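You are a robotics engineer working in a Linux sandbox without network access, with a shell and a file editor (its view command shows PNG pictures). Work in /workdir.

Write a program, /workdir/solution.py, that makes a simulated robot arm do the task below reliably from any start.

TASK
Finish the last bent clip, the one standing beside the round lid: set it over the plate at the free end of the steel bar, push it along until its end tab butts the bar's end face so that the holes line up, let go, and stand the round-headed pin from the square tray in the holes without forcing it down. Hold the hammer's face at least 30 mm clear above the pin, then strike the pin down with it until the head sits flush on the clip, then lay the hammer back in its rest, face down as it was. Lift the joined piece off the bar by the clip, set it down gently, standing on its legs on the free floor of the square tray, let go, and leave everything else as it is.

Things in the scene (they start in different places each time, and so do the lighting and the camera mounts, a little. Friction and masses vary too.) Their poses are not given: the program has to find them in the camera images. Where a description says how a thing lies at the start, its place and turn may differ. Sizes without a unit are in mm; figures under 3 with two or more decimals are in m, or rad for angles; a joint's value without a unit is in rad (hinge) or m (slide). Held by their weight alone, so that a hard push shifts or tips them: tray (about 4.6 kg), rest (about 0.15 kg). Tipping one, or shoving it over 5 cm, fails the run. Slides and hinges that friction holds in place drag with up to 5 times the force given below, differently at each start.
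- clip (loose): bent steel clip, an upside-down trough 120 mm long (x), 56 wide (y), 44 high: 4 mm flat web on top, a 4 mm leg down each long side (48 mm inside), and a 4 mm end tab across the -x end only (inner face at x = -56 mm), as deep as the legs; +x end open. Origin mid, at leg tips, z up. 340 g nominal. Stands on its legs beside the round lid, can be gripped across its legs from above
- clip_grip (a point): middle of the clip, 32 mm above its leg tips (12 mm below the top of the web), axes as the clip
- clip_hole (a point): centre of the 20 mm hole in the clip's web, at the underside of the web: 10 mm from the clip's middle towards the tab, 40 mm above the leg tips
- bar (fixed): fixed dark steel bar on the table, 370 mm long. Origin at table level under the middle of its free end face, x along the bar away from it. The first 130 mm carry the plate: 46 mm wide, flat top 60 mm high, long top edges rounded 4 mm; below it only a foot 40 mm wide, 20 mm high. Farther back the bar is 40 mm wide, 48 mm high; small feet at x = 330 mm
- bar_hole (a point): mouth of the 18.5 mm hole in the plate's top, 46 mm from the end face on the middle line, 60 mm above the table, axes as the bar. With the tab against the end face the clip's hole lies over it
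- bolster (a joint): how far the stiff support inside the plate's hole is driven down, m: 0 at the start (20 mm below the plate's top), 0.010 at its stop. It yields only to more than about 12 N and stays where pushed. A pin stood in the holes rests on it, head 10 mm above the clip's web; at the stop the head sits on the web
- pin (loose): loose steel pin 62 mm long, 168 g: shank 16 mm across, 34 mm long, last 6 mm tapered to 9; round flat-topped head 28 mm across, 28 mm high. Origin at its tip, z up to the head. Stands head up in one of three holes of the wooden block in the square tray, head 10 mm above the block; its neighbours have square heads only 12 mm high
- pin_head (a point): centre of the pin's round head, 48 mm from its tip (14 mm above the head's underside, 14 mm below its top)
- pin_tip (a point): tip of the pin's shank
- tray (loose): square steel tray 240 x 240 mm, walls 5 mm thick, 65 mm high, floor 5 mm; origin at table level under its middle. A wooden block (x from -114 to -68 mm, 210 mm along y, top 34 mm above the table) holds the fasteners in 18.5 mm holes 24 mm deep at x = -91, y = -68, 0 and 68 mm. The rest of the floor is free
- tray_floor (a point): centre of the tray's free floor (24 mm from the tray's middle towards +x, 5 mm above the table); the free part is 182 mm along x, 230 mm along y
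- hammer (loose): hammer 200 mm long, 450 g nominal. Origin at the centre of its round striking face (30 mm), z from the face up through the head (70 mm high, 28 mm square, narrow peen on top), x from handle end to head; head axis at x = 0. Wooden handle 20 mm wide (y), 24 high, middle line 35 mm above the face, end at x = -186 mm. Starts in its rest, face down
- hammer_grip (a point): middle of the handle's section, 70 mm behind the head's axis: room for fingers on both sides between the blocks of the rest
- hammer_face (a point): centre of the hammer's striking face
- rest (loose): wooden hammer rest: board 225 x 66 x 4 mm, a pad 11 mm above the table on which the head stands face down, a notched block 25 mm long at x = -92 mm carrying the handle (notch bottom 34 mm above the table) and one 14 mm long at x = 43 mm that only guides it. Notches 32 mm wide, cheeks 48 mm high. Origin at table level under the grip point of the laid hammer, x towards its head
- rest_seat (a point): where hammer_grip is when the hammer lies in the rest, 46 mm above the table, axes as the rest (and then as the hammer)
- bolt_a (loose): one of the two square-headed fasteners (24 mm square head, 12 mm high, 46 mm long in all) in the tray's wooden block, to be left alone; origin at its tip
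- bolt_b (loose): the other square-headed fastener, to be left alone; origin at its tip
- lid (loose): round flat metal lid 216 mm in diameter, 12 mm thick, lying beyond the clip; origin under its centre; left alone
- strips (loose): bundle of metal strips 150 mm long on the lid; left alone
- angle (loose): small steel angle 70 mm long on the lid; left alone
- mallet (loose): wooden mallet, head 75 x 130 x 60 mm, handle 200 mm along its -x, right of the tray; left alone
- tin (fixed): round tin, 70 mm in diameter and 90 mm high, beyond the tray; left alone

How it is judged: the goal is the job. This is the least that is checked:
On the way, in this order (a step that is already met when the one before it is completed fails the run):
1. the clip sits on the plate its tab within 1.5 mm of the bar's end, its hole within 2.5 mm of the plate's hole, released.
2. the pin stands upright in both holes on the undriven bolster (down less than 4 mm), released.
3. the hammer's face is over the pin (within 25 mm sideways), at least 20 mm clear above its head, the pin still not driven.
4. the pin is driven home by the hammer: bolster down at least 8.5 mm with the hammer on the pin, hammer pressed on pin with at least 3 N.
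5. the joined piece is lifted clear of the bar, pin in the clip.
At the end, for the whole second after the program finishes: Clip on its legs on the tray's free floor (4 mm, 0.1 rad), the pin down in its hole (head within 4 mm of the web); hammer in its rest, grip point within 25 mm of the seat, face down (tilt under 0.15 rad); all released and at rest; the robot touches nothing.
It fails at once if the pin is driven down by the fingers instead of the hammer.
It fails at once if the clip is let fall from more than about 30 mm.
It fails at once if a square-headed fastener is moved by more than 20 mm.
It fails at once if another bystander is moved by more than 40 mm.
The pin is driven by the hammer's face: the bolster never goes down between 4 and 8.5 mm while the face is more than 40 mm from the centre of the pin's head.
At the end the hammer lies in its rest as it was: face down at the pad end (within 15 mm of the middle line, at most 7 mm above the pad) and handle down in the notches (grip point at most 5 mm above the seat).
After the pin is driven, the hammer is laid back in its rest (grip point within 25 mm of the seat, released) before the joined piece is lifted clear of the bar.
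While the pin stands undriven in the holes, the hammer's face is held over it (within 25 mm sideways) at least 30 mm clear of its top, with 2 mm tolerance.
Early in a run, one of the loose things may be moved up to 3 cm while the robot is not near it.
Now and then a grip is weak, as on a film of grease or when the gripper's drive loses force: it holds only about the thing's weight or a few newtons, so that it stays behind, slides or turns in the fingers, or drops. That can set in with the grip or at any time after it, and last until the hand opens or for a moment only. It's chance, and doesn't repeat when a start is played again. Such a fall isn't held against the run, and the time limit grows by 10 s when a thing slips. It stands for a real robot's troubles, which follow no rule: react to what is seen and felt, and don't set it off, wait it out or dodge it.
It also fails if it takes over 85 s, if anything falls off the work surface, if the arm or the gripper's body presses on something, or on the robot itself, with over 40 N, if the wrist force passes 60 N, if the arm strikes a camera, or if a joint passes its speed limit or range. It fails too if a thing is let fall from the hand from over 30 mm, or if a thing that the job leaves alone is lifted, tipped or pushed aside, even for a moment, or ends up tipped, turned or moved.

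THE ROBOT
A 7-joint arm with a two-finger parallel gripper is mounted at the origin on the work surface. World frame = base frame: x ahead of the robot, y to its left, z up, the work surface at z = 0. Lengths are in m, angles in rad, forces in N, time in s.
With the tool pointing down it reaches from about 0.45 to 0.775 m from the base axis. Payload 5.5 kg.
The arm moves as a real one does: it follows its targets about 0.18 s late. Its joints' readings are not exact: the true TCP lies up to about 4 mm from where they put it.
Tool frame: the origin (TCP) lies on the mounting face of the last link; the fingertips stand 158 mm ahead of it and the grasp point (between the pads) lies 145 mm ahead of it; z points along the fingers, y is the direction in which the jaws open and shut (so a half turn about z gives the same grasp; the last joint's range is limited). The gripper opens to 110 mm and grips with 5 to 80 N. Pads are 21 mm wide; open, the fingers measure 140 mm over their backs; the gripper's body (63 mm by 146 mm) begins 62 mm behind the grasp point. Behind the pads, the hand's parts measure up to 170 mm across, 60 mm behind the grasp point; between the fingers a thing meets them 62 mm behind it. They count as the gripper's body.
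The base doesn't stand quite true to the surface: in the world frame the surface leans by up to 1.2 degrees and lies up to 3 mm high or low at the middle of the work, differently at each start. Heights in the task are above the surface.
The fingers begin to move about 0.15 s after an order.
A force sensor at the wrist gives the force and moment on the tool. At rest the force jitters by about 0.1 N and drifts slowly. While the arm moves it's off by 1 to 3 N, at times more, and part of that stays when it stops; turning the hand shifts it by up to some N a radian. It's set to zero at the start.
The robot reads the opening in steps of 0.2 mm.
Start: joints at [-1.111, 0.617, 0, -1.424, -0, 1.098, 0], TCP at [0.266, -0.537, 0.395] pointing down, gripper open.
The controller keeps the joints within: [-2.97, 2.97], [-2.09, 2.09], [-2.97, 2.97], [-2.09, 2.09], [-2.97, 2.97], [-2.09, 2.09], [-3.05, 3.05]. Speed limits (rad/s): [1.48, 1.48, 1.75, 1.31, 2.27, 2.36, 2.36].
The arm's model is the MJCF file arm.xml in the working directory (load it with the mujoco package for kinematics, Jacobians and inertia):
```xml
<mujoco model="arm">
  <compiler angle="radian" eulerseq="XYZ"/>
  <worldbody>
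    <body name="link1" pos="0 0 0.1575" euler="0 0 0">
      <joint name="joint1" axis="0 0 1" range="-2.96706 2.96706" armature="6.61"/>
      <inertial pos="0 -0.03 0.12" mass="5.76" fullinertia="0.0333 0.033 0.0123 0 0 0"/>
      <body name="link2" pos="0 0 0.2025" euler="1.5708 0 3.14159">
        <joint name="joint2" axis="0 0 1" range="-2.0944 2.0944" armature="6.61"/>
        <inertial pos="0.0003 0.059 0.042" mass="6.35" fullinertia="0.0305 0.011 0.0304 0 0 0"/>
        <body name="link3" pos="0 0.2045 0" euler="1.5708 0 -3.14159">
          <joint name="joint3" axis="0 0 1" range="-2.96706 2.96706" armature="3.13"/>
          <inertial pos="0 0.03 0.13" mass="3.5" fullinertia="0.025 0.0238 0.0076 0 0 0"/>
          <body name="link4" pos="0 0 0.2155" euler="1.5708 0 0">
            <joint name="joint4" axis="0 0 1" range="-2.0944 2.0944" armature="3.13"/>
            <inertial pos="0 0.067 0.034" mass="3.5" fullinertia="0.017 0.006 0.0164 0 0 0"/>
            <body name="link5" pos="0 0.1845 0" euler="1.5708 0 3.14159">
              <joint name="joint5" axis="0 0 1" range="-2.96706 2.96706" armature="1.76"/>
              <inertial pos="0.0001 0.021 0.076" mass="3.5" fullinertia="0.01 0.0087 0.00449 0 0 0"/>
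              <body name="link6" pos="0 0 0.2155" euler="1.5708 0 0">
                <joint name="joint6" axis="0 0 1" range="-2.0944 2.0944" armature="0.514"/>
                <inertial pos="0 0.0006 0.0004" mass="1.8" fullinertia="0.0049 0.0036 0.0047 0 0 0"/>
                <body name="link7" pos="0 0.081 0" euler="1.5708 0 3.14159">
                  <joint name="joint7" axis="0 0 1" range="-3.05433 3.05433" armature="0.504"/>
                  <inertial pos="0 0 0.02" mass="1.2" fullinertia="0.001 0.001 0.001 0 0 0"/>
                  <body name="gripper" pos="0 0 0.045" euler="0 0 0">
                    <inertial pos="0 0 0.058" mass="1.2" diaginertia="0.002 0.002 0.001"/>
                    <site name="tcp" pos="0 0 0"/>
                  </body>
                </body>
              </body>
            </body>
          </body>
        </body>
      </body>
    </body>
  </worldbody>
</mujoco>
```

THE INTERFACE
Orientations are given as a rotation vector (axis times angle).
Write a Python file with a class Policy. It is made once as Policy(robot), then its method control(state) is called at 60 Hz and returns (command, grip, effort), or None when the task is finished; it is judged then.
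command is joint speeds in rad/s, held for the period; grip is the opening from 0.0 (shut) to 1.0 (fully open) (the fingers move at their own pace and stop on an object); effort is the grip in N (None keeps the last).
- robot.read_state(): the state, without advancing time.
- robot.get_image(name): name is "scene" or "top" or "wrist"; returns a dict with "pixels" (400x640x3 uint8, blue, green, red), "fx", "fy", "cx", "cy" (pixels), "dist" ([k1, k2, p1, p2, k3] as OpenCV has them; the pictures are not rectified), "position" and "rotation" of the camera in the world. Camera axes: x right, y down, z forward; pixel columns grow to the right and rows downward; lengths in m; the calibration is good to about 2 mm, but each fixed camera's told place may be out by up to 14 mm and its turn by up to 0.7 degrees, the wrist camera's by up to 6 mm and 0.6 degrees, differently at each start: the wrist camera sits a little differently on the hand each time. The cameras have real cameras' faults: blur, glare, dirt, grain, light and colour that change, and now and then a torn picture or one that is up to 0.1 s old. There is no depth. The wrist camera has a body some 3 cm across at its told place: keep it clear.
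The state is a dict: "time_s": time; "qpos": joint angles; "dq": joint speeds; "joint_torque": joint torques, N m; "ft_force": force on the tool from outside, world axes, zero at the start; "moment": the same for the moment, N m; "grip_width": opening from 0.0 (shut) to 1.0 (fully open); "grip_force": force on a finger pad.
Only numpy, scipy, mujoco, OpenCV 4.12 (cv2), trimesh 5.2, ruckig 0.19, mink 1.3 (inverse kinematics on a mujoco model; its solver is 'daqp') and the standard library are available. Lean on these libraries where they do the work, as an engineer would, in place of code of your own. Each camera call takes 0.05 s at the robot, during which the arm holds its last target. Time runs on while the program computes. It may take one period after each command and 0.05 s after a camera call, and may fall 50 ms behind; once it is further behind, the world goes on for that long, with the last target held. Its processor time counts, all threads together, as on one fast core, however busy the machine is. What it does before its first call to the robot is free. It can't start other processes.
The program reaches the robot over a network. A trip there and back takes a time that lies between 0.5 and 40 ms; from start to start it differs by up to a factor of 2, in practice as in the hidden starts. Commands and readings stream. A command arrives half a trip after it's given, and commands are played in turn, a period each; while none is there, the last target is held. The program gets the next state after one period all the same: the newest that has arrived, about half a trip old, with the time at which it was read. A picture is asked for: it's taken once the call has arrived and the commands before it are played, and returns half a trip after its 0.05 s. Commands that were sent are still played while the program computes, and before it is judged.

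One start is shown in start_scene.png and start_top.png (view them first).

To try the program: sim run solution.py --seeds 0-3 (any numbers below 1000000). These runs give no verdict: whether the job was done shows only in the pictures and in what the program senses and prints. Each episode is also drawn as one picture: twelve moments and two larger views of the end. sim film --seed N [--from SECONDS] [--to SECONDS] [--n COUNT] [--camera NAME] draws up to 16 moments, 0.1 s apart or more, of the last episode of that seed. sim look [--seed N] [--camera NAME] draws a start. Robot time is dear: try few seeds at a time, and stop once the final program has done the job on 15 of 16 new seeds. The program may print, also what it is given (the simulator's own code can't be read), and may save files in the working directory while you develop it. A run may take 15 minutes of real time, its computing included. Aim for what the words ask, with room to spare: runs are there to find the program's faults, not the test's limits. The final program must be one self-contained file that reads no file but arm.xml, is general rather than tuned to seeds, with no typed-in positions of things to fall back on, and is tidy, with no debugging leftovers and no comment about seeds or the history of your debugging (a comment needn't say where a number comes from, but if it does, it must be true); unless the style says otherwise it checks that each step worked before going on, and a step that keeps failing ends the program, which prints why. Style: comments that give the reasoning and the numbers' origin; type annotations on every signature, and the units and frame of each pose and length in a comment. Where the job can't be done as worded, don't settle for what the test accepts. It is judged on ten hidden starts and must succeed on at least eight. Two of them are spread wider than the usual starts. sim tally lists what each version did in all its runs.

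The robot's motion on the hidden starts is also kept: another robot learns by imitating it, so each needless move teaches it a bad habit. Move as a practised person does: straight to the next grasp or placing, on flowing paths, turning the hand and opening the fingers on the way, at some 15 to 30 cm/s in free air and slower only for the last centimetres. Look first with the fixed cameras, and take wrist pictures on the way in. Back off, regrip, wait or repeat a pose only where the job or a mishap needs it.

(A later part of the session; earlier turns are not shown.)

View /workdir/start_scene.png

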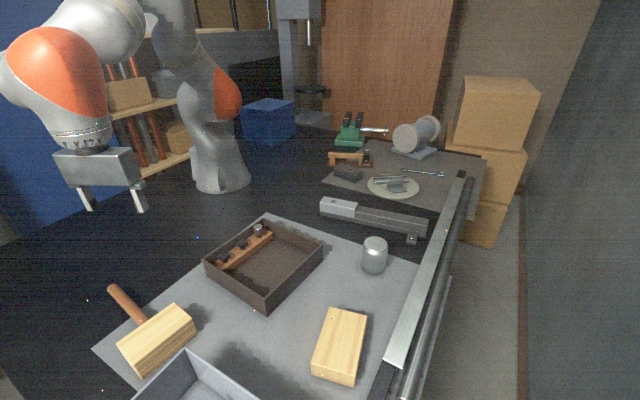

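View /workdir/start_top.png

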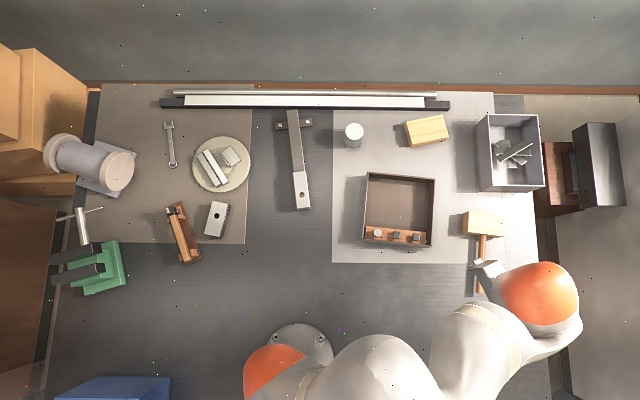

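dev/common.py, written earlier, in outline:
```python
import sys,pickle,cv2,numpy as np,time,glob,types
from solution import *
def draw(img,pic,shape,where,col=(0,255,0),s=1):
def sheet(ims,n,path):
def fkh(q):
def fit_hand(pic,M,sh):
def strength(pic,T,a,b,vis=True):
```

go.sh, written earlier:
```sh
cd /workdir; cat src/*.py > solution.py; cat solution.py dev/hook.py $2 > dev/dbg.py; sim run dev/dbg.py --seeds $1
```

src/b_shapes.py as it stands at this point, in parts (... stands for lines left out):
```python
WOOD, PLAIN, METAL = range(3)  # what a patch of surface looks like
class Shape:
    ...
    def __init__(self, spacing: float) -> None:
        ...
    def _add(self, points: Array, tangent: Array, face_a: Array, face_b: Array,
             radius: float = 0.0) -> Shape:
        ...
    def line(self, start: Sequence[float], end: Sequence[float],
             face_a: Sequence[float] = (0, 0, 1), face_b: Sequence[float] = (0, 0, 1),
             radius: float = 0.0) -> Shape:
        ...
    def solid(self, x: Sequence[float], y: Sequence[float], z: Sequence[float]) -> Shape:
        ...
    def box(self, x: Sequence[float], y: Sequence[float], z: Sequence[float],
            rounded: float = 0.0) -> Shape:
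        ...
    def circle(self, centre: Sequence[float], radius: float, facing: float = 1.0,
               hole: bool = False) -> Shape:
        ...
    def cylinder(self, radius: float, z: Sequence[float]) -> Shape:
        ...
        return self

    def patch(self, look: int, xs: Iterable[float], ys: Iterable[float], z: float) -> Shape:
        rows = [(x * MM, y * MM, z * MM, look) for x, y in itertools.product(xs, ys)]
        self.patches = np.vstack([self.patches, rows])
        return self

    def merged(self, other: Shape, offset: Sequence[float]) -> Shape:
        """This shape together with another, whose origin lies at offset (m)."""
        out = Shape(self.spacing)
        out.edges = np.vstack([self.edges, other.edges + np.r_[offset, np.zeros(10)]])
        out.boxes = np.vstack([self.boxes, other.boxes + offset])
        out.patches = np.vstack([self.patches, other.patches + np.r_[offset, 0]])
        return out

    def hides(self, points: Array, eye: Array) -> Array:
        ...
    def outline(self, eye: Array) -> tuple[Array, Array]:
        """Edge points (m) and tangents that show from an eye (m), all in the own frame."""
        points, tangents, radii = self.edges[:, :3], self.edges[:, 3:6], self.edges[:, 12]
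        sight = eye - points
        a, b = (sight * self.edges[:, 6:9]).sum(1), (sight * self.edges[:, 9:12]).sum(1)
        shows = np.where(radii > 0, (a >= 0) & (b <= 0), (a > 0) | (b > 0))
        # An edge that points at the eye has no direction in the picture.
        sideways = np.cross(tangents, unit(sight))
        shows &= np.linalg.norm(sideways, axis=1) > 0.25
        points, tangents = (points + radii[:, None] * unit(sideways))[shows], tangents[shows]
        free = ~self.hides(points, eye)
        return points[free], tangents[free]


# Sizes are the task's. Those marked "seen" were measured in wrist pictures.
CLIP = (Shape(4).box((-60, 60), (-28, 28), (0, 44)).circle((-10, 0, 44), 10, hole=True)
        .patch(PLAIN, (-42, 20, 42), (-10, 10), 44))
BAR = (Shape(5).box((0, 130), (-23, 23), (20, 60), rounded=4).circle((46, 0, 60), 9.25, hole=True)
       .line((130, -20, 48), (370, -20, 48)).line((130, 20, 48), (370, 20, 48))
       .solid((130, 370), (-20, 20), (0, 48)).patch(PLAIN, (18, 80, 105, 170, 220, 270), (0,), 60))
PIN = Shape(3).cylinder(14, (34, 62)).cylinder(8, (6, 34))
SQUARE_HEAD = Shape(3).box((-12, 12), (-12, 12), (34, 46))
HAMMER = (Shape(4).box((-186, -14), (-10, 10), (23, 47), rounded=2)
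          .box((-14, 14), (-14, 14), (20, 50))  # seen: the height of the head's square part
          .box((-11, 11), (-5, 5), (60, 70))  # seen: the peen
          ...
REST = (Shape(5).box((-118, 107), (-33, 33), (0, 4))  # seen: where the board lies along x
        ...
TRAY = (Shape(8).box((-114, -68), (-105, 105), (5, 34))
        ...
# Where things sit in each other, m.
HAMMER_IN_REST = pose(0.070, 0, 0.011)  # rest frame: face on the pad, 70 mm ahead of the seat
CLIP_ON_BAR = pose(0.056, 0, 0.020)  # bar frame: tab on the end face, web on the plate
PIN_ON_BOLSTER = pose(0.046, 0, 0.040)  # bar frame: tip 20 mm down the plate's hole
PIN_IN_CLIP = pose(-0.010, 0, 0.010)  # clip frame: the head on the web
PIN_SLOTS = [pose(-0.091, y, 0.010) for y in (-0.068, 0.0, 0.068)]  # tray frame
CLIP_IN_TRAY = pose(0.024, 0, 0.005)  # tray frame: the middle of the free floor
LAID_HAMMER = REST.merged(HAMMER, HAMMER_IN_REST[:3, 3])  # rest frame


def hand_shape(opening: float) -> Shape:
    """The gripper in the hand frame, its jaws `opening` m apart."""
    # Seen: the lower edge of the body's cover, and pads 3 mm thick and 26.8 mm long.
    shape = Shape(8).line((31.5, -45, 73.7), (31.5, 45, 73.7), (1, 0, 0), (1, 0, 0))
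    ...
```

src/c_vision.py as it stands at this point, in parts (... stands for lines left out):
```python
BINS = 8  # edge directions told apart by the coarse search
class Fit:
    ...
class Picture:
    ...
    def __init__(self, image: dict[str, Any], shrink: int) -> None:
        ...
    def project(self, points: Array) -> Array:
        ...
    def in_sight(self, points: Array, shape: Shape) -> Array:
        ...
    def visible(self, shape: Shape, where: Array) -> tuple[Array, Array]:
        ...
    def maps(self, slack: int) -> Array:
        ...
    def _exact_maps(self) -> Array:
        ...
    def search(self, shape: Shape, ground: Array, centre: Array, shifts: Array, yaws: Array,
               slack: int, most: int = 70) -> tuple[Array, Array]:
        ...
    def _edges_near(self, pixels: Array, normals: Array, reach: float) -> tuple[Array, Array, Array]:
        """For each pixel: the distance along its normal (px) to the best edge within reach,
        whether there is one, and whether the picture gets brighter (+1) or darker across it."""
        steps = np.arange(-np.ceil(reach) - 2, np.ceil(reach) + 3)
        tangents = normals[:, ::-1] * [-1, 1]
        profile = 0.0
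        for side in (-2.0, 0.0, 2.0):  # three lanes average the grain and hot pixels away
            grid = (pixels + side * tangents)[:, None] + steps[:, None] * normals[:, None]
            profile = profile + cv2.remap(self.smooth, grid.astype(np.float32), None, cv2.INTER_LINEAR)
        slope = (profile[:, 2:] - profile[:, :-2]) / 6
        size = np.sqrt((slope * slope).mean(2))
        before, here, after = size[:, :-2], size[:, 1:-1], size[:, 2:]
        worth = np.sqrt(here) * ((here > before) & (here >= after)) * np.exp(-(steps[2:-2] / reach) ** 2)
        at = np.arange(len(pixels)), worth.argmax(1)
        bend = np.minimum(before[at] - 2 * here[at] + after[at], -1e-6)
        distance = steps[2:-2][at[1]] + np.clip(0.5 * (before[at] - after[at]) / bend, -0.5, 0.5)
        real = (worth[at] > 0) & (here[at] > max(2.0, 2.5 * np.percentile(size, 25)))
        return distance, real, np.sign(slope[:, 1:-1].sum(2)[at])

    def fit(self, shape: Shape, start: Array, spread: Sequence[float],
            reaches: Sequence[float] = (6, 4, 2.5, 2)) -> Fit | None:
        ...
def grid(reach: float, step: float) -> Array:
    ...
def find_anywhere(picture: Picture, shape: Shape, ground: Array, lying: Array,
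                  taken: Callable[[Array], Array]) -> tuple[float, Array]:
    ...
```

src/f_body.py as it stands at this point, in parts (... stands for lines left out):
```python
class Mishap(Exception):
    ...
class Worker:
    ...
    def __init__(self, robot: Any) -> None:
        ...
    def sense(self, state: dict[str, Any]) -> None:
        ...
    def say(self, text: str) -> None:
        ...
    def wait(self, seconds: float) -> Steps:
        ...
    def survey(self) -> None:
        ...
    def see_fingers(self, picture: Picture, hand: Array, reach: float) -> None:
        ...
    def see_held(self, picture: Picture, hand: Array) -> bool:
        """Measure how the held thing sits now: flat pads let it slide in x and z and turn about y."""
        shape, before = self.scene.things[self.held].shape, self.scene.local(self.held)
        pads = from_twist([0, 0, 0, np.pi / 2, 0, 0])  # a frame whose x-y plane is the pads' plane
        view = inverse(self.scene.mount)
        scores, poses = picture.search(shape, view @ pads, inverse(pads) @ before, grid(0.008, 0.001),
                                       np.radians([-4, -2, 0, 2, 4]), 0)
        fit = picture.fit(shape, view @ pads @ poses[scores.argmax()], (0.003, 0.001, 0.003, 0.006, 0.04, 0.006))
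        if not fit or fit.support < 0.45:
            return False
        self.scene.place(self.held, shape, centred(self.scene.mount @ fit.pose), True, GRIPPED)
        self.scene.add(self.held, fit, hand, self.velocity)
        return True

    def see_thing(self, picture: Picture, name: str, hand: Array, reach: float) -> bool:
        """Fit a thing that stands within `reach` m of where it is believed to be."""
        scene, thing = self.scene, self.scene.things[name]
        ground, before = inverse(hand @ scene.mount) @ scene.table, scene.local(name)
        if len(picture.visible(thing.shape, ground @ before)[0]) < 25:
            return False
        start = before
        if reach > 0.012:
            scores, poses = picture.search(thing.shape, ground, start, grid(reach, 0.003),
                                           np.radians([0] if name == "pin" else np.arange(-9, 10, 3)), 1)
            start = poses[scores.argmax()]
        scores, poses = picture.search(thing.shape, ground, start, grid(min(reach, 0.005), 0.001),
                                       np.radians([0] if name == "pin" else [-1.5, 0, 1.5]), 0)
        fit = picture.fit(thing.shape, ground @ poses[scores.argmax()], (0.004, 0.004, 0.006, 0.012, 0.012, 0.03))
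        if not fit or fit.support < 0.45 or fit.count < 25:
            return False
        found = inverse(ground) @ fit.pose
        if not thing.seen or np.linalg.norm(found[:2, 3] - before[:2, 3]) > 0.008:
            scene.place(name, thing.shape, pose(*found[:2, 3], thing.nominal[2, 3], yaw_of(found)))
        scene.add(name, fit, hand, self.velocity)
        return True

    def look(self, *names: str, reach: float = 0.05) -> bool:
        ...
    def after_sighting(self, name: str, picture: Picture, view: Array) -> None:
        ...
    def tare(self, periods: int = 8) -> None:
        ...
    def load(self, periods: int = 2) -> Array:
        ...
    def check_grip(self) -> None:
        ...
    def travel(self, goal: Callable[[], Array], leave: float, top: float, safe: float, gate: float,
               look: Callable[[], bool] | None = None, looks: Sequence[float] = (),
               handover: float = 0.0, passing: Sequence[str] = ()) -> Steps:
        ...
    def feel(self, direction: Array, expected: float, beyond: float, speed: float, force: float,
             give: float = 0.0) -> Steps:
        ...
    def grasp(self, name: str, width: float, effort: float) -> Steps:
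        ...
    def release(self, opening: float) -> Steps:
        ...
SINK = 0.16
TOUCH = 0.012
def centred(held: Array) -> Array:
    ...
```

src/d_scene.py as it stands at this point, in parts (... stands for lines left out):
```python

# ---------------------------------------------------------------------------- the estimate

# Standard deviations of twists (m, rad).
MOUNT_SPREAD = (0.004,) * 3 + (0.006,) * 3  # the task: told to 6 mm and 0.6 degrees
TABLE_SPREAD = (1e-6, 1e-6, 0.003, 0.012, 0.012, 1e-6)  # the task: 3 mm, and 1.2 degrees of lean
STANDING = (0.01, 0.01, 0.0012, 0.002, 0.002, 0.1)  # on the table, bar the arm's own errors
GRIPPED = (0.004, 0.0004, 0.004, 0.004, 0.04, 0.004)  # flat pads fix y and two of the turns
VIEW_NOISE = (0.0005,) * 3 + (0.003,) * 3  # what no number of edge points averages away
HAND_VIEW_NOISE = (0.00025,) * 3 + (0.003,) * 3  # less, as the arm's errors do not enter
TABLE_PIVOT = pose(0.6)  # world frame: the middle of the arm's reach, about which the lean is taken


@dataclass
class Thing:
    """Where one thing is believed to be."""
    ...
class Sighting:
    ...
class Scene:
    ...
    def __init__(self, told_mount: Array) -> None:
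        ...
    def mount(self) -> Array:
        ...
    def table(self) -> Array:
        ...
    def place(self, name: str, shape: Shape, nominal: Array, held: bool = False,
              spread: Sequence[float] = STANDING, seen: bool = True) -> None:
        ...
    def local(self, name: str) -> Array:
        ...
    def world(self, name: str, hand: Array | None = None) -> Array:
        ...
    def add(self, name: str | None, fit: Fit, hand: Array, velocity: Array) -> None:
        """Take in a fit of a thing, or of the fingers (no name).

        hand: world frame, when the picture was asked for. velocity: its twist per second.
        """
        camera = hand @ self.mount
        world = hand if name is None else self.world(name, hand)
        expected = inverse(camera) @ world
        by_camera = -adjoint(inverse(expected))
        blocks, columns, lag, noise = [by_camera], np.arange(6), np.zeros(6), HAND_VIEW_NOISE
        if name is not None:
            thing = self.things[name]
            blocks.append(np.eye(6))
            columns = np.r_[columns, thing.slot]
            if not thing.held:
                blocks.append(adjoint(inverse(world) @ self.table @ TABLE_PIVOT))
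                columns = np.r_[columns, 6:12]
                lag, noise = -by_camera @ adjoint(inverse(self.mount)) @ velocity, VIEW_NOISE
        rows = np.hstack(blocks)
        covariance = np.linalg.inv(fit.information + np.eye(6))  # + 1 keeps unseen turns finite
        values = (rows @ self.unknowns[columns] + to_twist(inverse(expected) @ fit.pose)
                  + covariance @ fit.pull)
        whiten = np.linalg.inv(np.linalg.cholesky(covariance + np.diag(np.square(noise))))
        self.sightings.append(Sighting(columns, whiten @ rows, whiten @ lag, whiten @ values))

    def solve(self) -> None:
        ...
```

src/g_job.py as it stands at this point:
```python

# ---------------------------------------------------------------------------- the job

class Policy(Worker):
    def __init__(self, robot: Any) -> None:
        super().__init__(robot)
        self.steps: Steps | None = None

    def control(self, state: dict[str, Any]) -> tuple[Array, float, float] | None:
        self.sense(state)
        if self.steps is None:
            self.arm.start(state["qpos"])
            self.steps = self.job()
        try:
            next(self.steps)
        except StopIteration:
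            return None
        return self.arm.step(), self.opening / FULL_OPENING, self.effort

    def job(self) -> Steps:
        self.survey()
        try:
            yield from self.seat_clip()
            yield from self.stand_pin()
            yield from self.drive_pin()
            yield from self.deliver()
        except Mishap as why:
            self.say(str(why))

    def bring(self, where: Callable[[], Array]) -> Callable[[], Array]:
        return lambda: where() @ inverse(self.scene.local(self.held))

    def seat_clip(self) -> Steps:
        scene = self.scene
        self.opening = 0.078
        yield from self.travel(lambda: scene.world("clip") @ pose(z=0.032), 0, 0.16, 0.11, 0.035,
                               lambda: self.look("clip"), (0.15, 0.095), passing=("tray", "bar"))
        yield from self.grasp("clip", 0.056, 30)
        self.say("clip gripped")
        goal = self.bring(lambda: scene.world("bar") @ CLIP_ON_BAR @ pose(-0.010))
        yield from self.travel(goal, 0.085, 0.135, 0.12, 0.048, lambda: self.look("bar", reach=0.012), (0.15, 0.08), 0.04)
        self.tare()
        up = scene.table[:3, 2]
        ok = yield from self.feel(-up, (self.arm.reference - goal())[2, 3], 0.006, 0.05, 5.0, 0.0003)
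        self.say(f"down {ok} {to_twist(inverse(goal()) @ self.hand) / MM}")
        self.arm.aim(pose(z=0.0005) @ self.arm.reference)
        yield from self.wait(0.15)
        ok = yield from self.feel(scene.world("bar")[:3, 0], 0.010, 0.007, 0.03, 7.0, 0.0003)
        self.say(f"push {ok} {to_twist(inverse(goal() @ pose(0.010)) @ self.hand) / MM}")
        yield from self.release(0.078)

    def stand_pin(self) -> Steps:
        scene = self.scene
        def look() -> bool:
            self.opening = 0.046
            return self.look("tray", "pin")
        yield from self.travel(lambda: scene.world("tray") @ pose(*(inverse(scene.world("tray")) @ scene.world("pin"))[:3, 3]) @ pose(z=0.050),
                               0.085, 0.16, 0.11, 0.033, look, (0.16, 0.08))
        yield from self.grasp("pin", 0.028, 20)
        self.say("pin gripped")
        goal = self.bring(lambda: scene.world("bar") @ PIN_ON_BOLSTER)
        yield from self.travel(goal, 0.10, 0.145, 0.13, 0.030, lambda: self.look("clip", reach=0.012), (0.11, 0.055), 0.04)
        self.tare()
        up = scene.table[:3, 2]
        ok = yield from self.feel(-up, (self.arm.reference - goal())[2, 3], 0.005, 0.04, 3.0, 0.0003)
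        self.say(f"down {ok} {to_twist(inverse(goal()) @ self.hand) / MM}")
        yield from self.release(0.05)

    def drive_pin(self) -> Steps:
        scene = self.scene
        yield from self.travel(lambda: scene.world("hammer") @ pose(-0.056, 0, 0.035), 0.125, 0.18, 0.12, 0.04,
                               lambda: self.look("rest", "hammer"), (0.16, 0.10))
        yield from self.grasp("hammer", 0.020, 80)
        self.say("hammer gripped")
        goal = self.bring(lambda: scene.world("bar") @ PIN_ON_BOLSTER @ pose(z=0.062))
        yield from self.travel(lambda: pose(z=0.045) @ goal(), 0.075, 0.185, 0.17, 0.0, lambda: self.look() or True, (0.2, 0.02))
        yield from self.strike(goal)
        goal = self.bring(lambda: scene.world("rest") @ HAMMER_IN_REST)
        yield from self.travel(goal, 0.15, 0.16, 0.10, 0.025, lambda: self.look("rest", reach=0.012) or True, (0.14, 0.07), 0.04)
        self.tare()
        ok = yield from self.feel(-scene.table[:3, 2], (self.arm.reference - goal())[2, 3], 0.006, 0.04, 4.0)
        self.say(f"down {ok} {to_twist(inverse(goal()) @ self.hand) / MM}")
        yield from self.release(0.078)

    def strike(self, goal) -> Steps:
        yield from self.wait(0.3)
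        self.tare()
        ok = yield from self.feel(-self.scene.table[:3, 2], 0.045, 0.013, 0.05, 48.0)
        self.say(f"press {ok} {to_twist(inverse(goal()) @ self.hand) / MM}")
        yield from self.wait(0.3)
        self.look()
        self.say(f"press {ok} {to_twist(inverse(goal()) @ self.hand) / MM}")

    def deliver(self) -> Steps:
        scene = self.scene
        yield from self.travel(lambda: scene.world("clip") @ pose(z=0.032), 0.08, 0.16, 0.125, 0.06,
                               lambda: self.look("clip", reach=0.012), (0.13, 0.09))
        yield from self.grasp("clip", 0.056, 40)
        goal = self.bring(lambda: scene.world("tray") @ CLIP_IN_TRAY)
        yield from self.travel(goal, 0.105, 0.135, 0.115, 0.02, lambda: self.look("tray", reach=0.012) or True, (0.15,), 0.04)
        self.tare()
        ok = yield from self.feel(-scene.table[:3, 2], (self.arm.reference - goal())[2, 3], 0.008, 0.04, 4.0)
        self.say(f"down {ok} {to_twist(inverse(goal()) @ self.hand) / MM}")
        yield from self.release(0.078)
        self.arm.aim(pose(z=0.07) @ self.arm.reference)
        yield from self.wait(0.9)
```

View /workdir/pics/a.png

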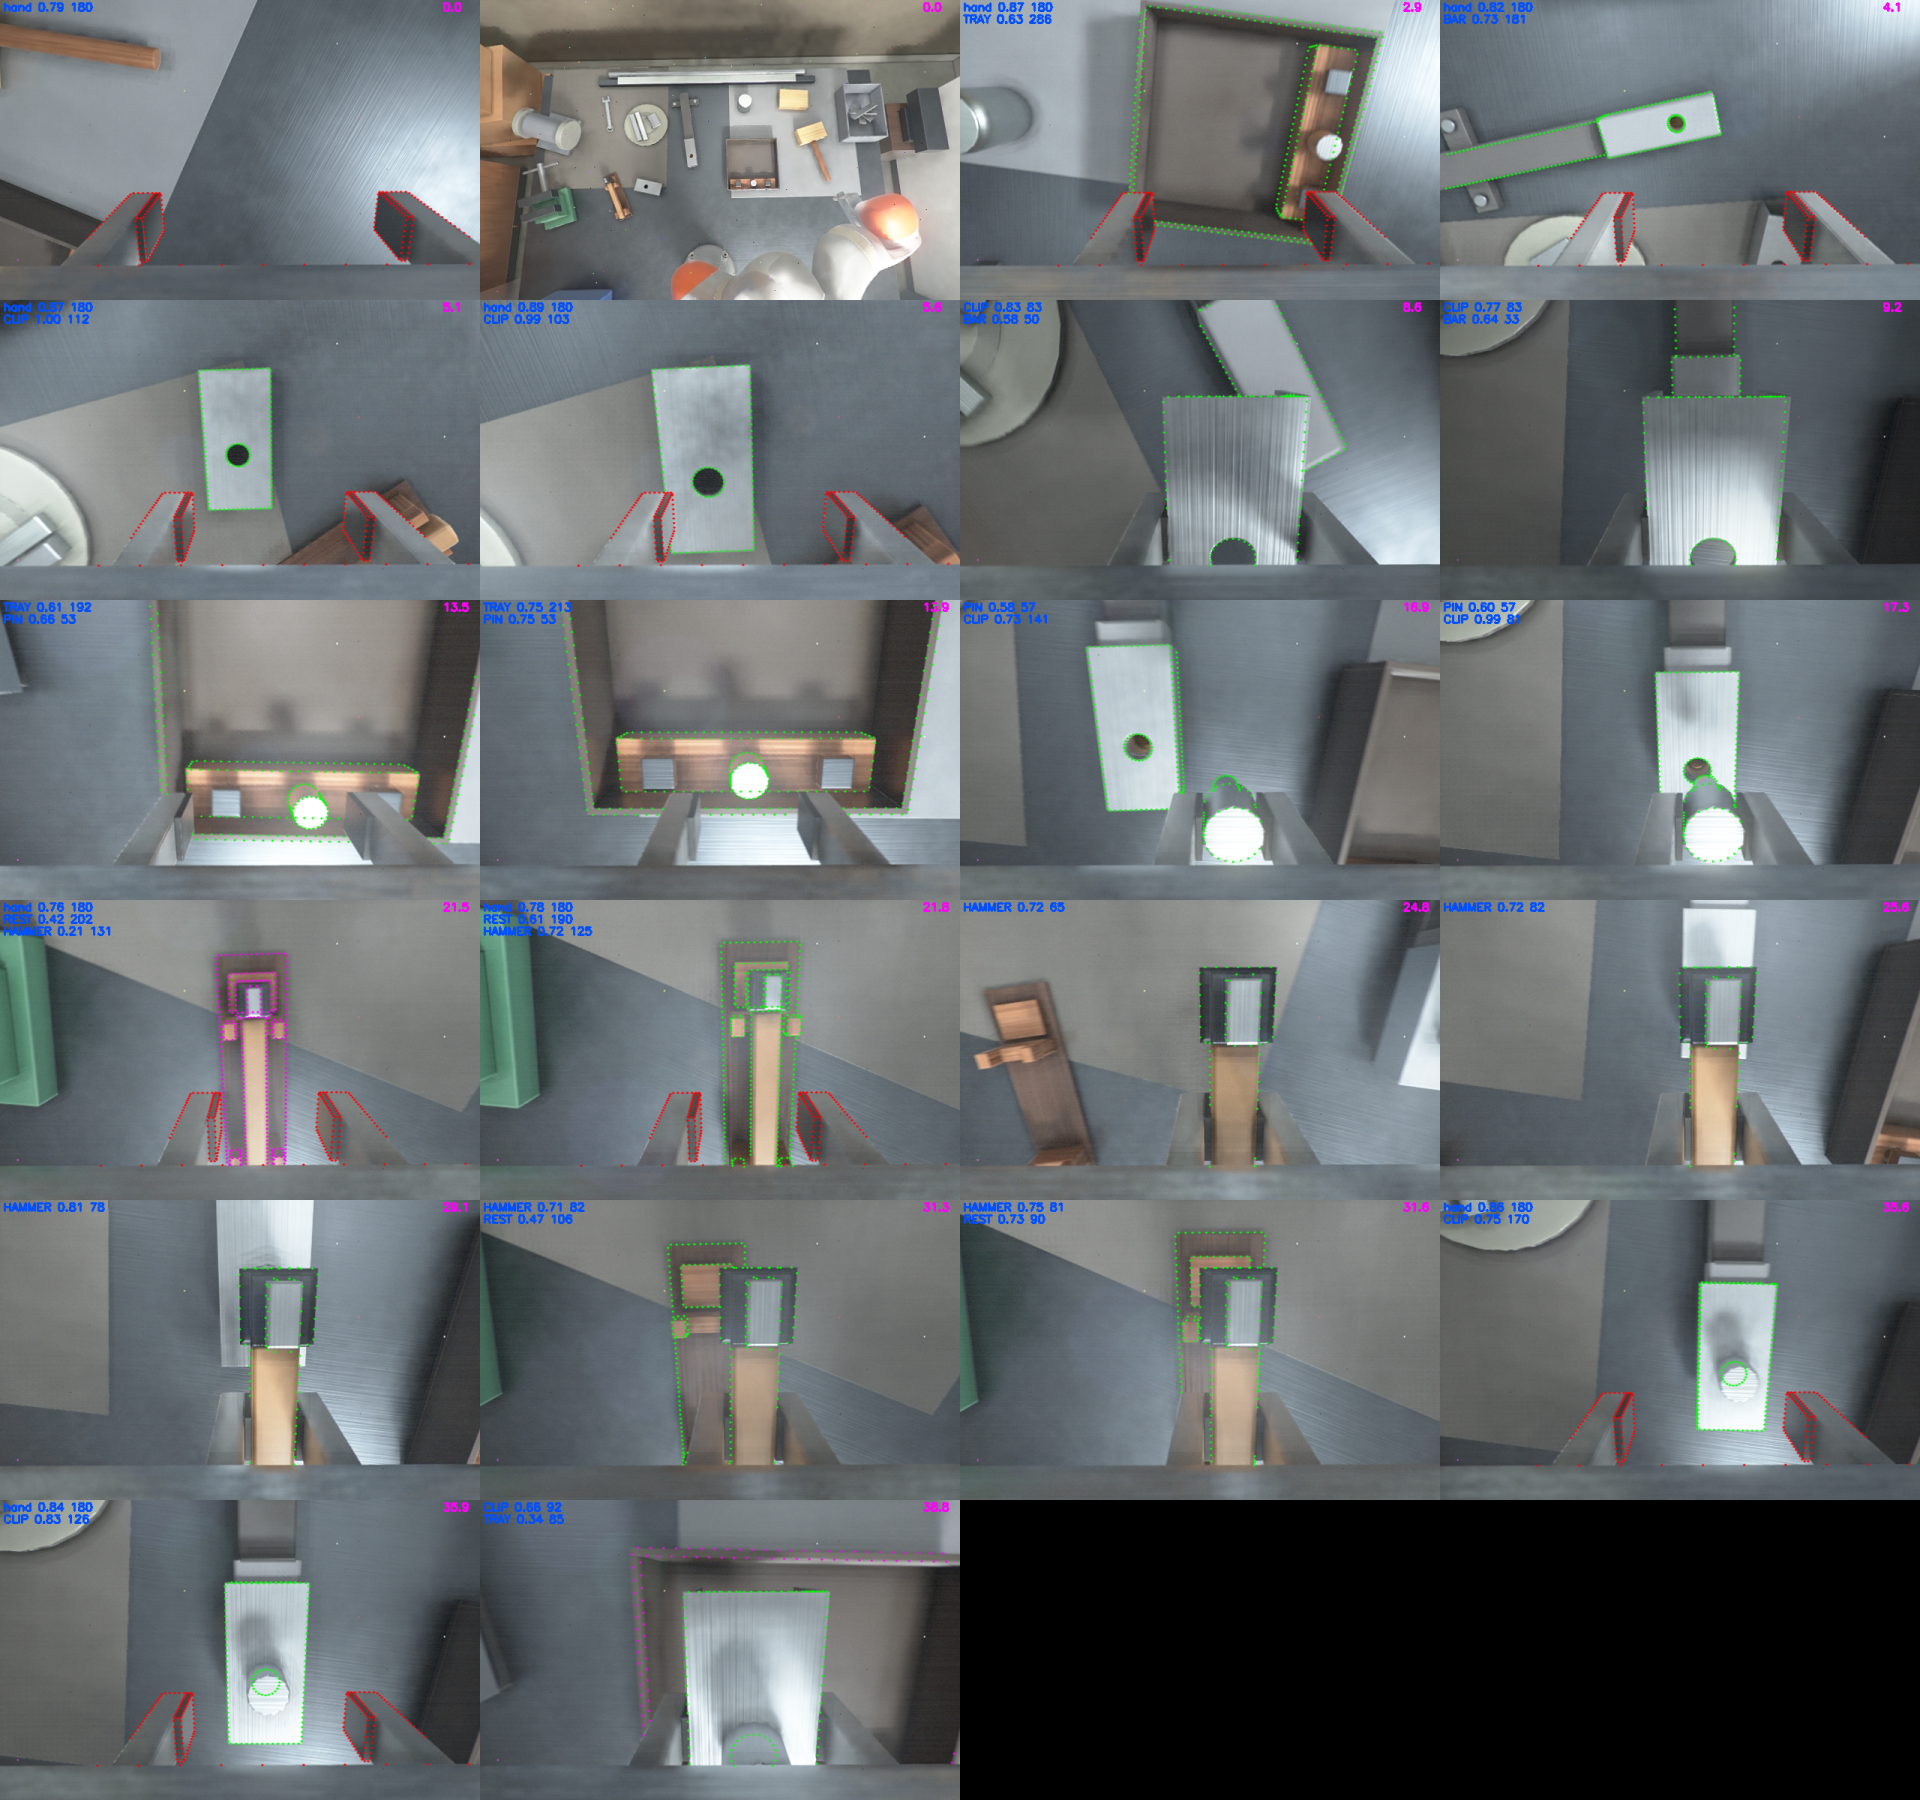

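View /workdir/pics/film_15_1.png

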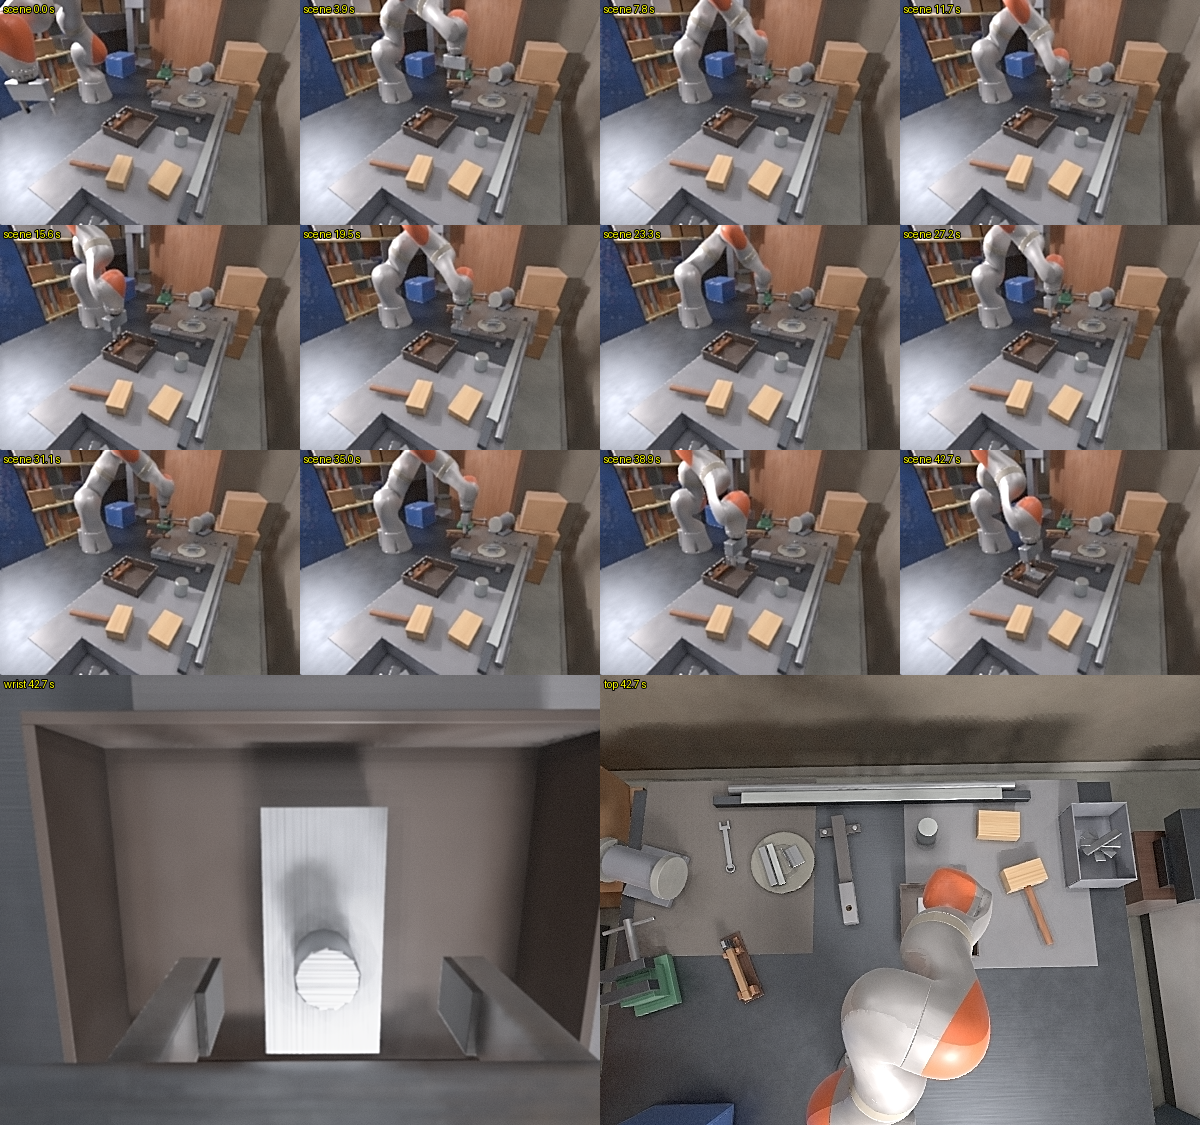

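```bash
cd /workdir; cat > dev/zoom.py <<'E'
from common import *
d=pickle.load(open(f'data/r_{sys.argv[1]}.pkl','rb'));ims=[]
for a in sys.argv[2:]:
    t,u,v=map(float,a.split(','));u=int(u);v=int(v)
    r=min(d['pics'],key=lambda r:abs(r['t']-t));s=3
    img=cv2.resize(Picture(r['image'],2).pixels,None,fx=s,fy=s,interpolation=cv2.INTER_CUBIC)
    for f in r['fits']:
        for x,y in f['px']: cv2.circle(img,(int(((x+.5)*s-.5)*16),int(((y+.5)*s-.5)*16)),20,(0,255,0) if f['name']!='hand' else (0,0,255),-1,cv2.LINE_AA,4)
        print(r['t'],f['name'],to_twist(d['mount']@f['pose'])*1e3)
    ims.append(img[v*s:(v+260)*s,u*s:(u+210)*s])
sheet(ims,3,'pics/a.png')
E
python dev/zoom.py 0 8.6,265,110 9.2,265,110 17.3,260,130 25.6,265,70 29.1,265,70 35.9,250,90
```

View /workdir/pics/a.png

```text
8.5583 CLIP [ -2.9499   0.3341 -30.964    0.0451  67.5926  -1.079 ]
8.5583 BAR [   6.1938  -68.5554 -136.1592    2.2855   -2.2355  533.4037]
9.225 CLIP [ -3.3538   0.3254 -31.419   -0.3176  72.2283   1.6585]
9.225 BAR [ -53.5777   -4.2659 -128.5586   -1.6008   57.938    20.171 ]
17.2583 PIN [ -1.6175  -0.5297 -57.2701   3.9743 -27.9251  -0.2581]
17.2583 CLIP [  10.2456    3.983  -122.1238    1.2719   -7.7178    5.2051]
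25.6083 HAMMER [ 57.9873  -0.1464 -36.1764  -0.065  -26.2723   1.0635]
29.0583 HAMMER [ 57.6588  -0.0602 -34.1506   0.7865 -29.8511  -1.5493]
35.8917 hand [ 0.0697  0.0434  0.2613 -0.9218  0.4846  0.5535]
35.8917 CLIP [   2.2851   -2.1967 -118.0334   -2.5363   10.2209   -1.2615]
```

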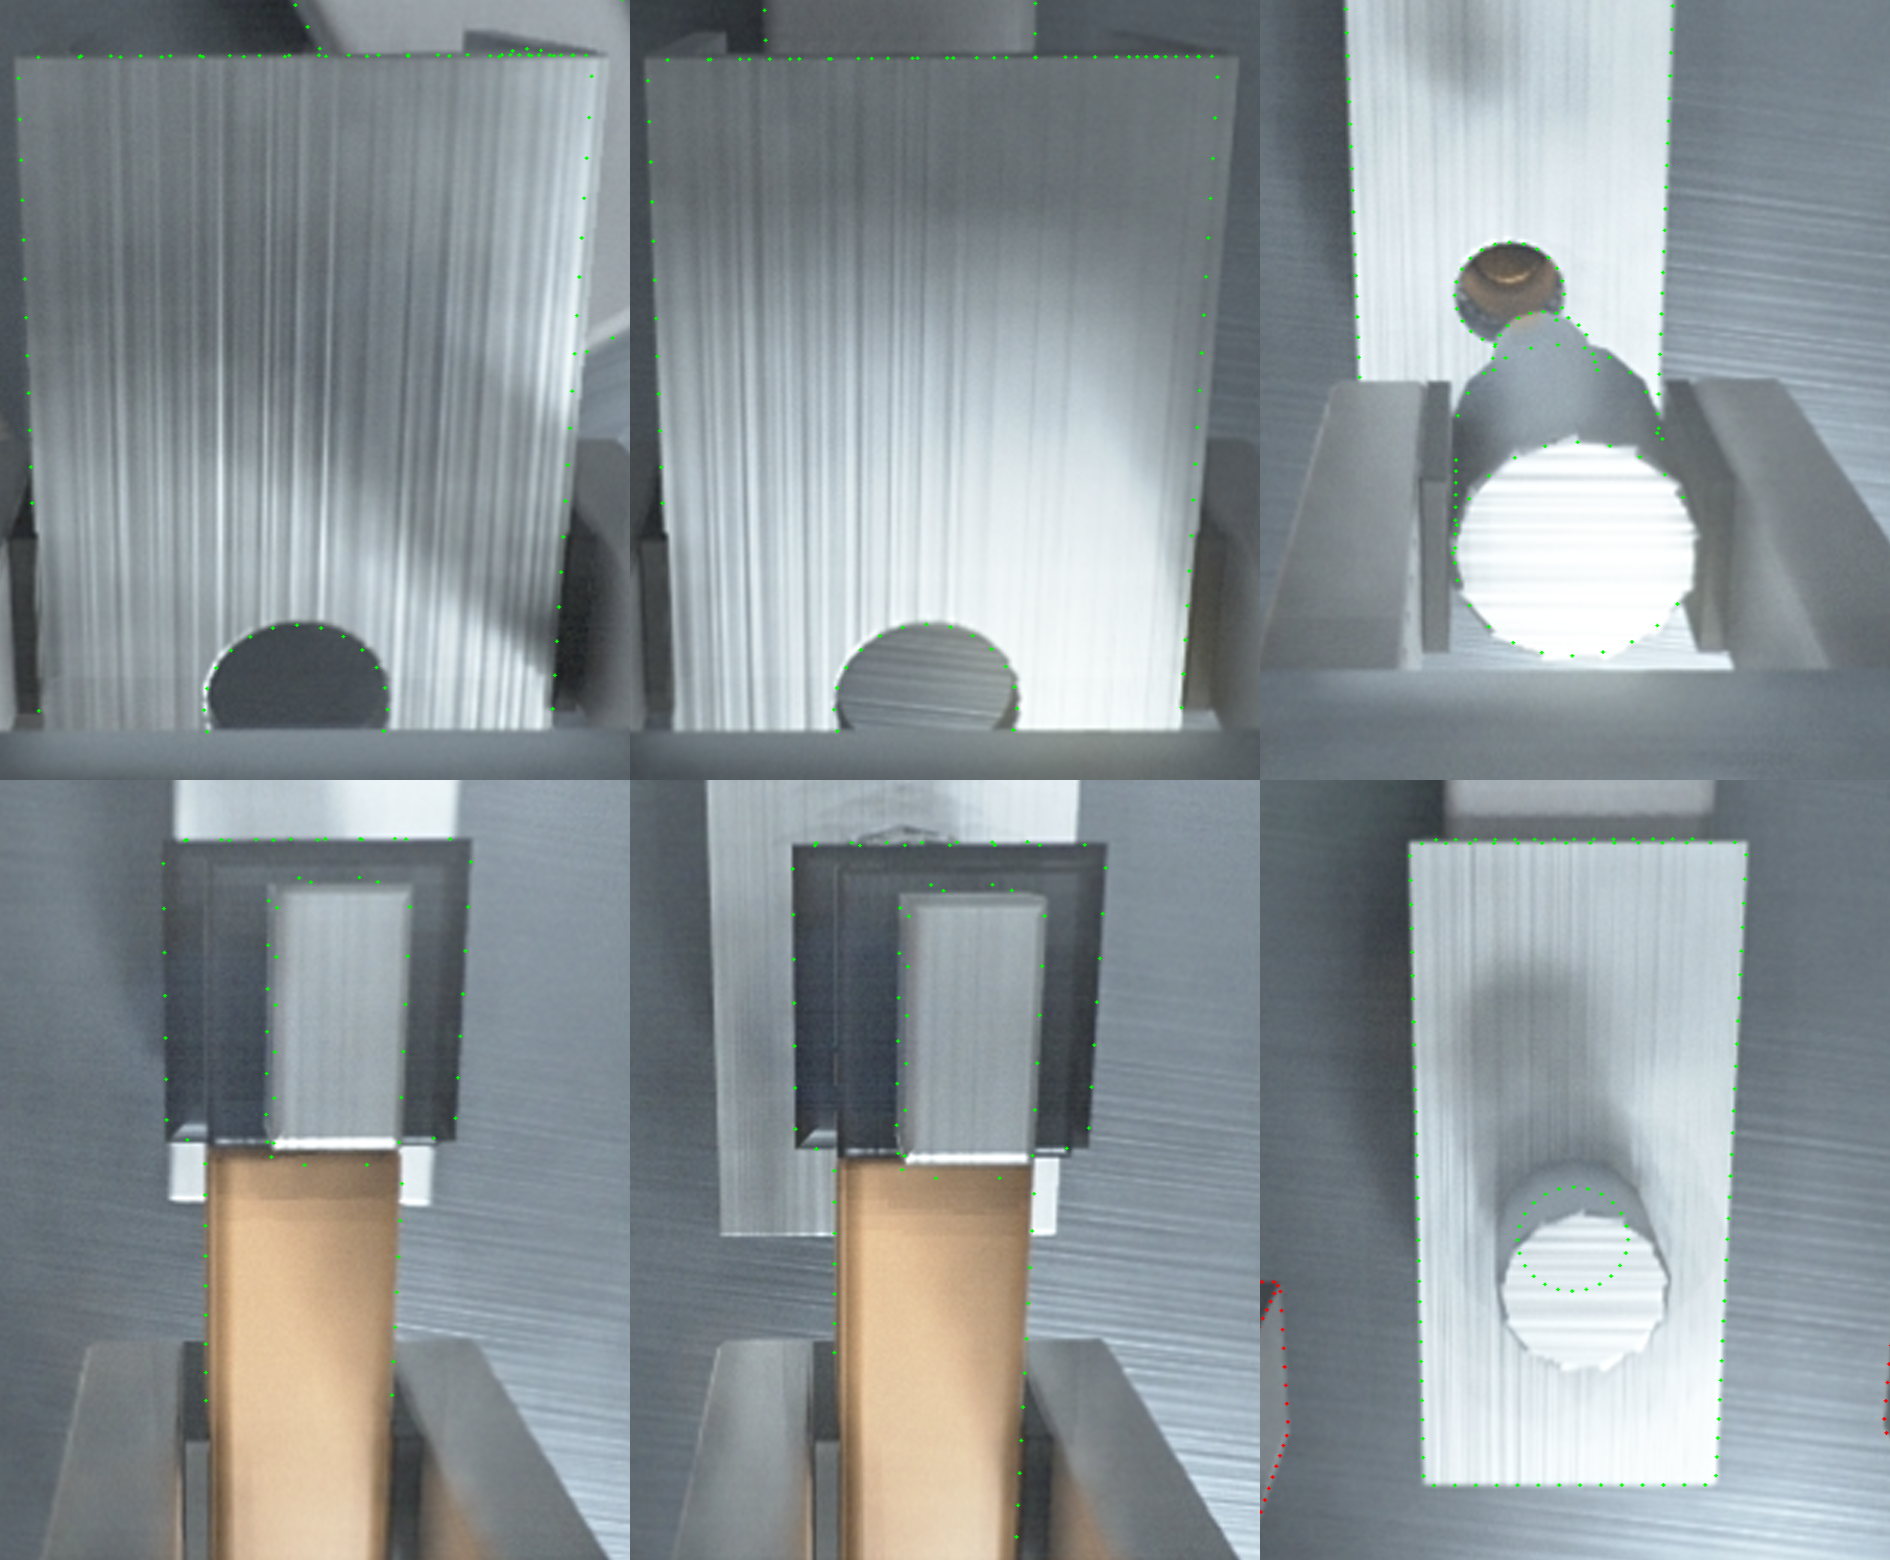

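```bash
cd /workdir; python - <<'E'
s=open('src/b_shapes.py').read()
s=s.replace('''        sight = eye - points
''','''        sight = unit(eye - points)
''').replace("np.cross(tangents, unit(sight))","np.cross(tangents, sight)")
s=s.replace('''        shows = np.where(radii > 0, (a >= 0) & (b <= 0), (a > 0) | (b > 0))
''','''        # The far edge of a face seen at a grazing angle would only be mistaken for the near one.
        shows = np.where(radii > 0, (a >= 0) & (b <= 0), np.maximum(a, b) > 0.08)
''')
s=s.replace('''    def merged(''','''    def without(self, unwanted: Callable[[Array], Array]) -> Shape:
        """Drop the edge points that a test on their places (mm) picks."""
        self.edges = self.edges[~unwanted(self.edges[:, :3] / MM)]
        return self

    def merged(''')
s=s.replace('''        .patch(PLAIN, (-42, 20, 42), (-10, 10), 44))
''','''        .without(lambda p: (p[:, 0] > 59.9) & (p[:, 2] < 0.1))  # the open end has no lower edge
        .patch(PLAIN, (-42, 20, 42), (-10, 10), 44))
''')
s=s.replace("(-11, 11), (-5, 5)","(-10, 10), (-5, 5)")
s=s.replace('''LAID_HAMMER = ''','''JOINED = CLIP.merged(PIN, PIN_IN_CLIP[:3, 3])  # clip frame
LAID_HAMMER = ''')
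open('src/b_shapes.py','w').write(s)
s=open('src/c_vision.py').read()
s=s.replace("worth = np.sqrt(here) *","worth = here *")
open('src/c_vision.py','w').write(s)
s=open('src/f_body.py').read()
i=s.index("        shape, before = self.scene.things[self.held].shape");j=s.index("    def see_thing")
s=s[:i]+'''        shape, before = self.scene.things[self.held].shape, self.scene.local(self.held)
        view = inverse(self.scene.mount)
        fit = picture.fit(shape, view @ before, (0.001, 0.0006, 0.001, 0.005, 0.01, 0.005), (4, 2.5, 2))
        if fit and fit.support > 0.45:
            self.scene.add(self.held, fit, hand, self.velocity)
            return True
        self.say(f"{self.held} moved in hand")
        return False

'''+s[j:]
open('src/f_body.py','w').write(s)
s=open('src/d_scene.py').read()
s=s.replace("GRIPPED = (0.004, 0.0004, 0.004, 0.004, 0.04, 0.004)","GRIPPED = (0.001, 0.0003, 0.0007, 0.003, 0.006, 0.003)")
s=s.replace("HAND_VIEW_NOISE = (0.00025,) * 3 + (0.003,) * 3 ","HELD_VIEW_NOISE = (0.0005, 0.0005, 0.002, 0.006, 0.015, 0.006)\nHAND_VIEW_NOISE = (0.00025,) * 3 + (0.003,) * 3 ")
s=s.replace('''            if not thing.held:''','''            noise = HELD_VIEW_NOISE
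            if not thing.held:''')
open('src/d_scene.py','w').write(s)
s=open('src/g_job.py').read()
s=s.replace('''        yield from self.wait(0.3)
        self.look()
''','''        self.say(f"forces {np.array(self.wrenches[-80::6])[:,2]-self.zero[2]}")
        yield from self.wait(0.3)
        self.look()
''').replace("0.045, 0.013, 0.05, 48.0","0.045, 0.013, 0.05, 40.0")
s=s.replace('''        scene = self.scene
        yield from self.travel(lambda: scene.world("clip") @ pose(z=0.032), 0.08''','''        scene = self.scene
        scene.things["clip"].shape = JOINED
        yield from self.travel(lambda: scene.world("clip") @ pose(z=0.032), 0.08''')
open('src/g_job.py','w').write(s)
E
time bash dev/go.sh 2-5
```

```text
seed 2: ran (23.39 s, 0.97 s of it while the program computed)
  peaks (forces smoothed over 0.04 s; joint_speed as a share of its limit): {'wrist_N': 42.47, 'joint_speed': 0.57}
  printed:
      6.7 s  clip gripped
     10.3 s  down True [-0.3  0.5 -0.2 -0.1  0.2 -0. ]
     11.3 s  push True [ 0.9  0.5  0.3 -0.2  1.3 -0. ]
     14.4 s  pin gripped
     17.7 s  down True [-0.1  0.4 -1.8 -0.   0.1 -0. ]
     21.6 s  hammer gripped
     22.1 s  the hammer slipped out of the fingers
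    mount [ 0.9 -5.2 -2.7 -4.  -5.9 -2.9] table [-0.9 15.8  1.6]
    LOG 2
seed 3: ran (42.3 s, 0.95 s of it while the program computed)
  peaks (forces smoothed over 0.04 s; joint_speed as a share of its limit): {'wrist_N': 31.95, 'joint_speed': 0.65}
  printed:
      6.4 s  clip gripped
     10.2 s  down True [ 0.2  0.2 -0.4  0.   0.2  0. ]
     11.2 s  push True [ 1.   0.2 -0.2  0.1  1.7  0.1]
     14.6 s  pin gripped
     18.0 s  down True [ 0.2  0.2 -1.2  0.   0.   0. ]
     22.4 s  hammer gripped
     28.0 s  press False [  0.6   0.3 -10.5  -0.1  -0.6  -0. ]
     28.0 s  forces [-0.3 -0.3 -0.1 -0.2 -0.   9.7  9.7 10.1  9.7  9.3 10.   9.9  9.8 27.6]
     28.3 s  press False [  0.8   0.2 -12.5   0.1  -0.9  -0.2]
     32.5 s  down True [ 0.1  0.1  2.  -0.3  0.4 -0. ]
     39.9 s  down True [-0.   0.3  0.4  0.2  0.4  0. ]
    mount [ 0.6 -1.6  1.9 -4.8  2.1  4. ] table [-2.1  8.2 -6.1]
    LOG 4
seed 4: ran (17.2 s, 0.85 s of it while the program computed)
  peaks (forces smoothed over 0.04 s; joint_speed as a share of its limit): {'wrist_N': 12.51, 'joint_speed': 0.63}
  printed:
      6.6 s  clip gripped
     11.2 s  down True [-0.3 -0.3  6.  -0.1  0.3 -0. ]
     12.0 s  push True [-2.1 -0.3  6.3 -0.4  1.7  0.1]
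     15.4 s  pin gripped
     15.9 s  the pin slipped out of the fingers
    mount [ 0.5  1.9 -4.7  0.5  4.7  6.6] table [ 1.2 -3.7  8.5]
    LOG 1
seed 5: ran (39.18 s, 0.9 s of it while the program computed)
  peaks (forces smoothed over 0.04 s; joint_speed as a share of its limit): {'wrist_N': 33.0, 'joint_speed': 0.4}
  printed:
      6.2 s  clip gripped
      9.4 s  down True [-0.2  0.5 -0.2 -0.1  0.3 -0. ]
     10.4 s  push True [ 0.6  0.6  0.2 -0.2  1.5  0.1]
     14.2 s  pin gripped
     18.0 s  down True [-0.2  0.4 -0.8 -0.   0.1 -0. ]
     21.6 s  hammer gripped
     26.2 s  press False [ -0.1   0.9 -10.8   0.1  -0.2  -0. ]
     26.2 s  forces [ 0.1  0.3 -0.1  0.1  0.2 10.3 10.  10.2 10.1 10.3 10.3 10.1 10.4 14.3]
     26.5 s  press False [  0.4   1.1 -12.4   0.8  -2.   -0.4]
     30.0 s  down True [-0.2  0.5 -2.2 -0.2  0.4 -0. ]
     36.8 s  down True [-0.2  0.5  0.3  0.1  0.4 -0. ]
    mount [-0.4  4.1 -2.2  0.3 -1.  -2.7] table [ 0.3 21.   0.5]
    LOG 3
seed 2 drawn, picture: /workdir/pics/film_19_2.png
seed 3 drawn, picture: /workdir/pics/film_19_3.png
seed 4 drawn, picture: /workdir/pics/film_19_4.png
seed 5 drawn, picture: /workdir/pics/film_19_5.png
4 run

real	1m8.064s
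user	0m0.031s
sys	0m0.006s
```

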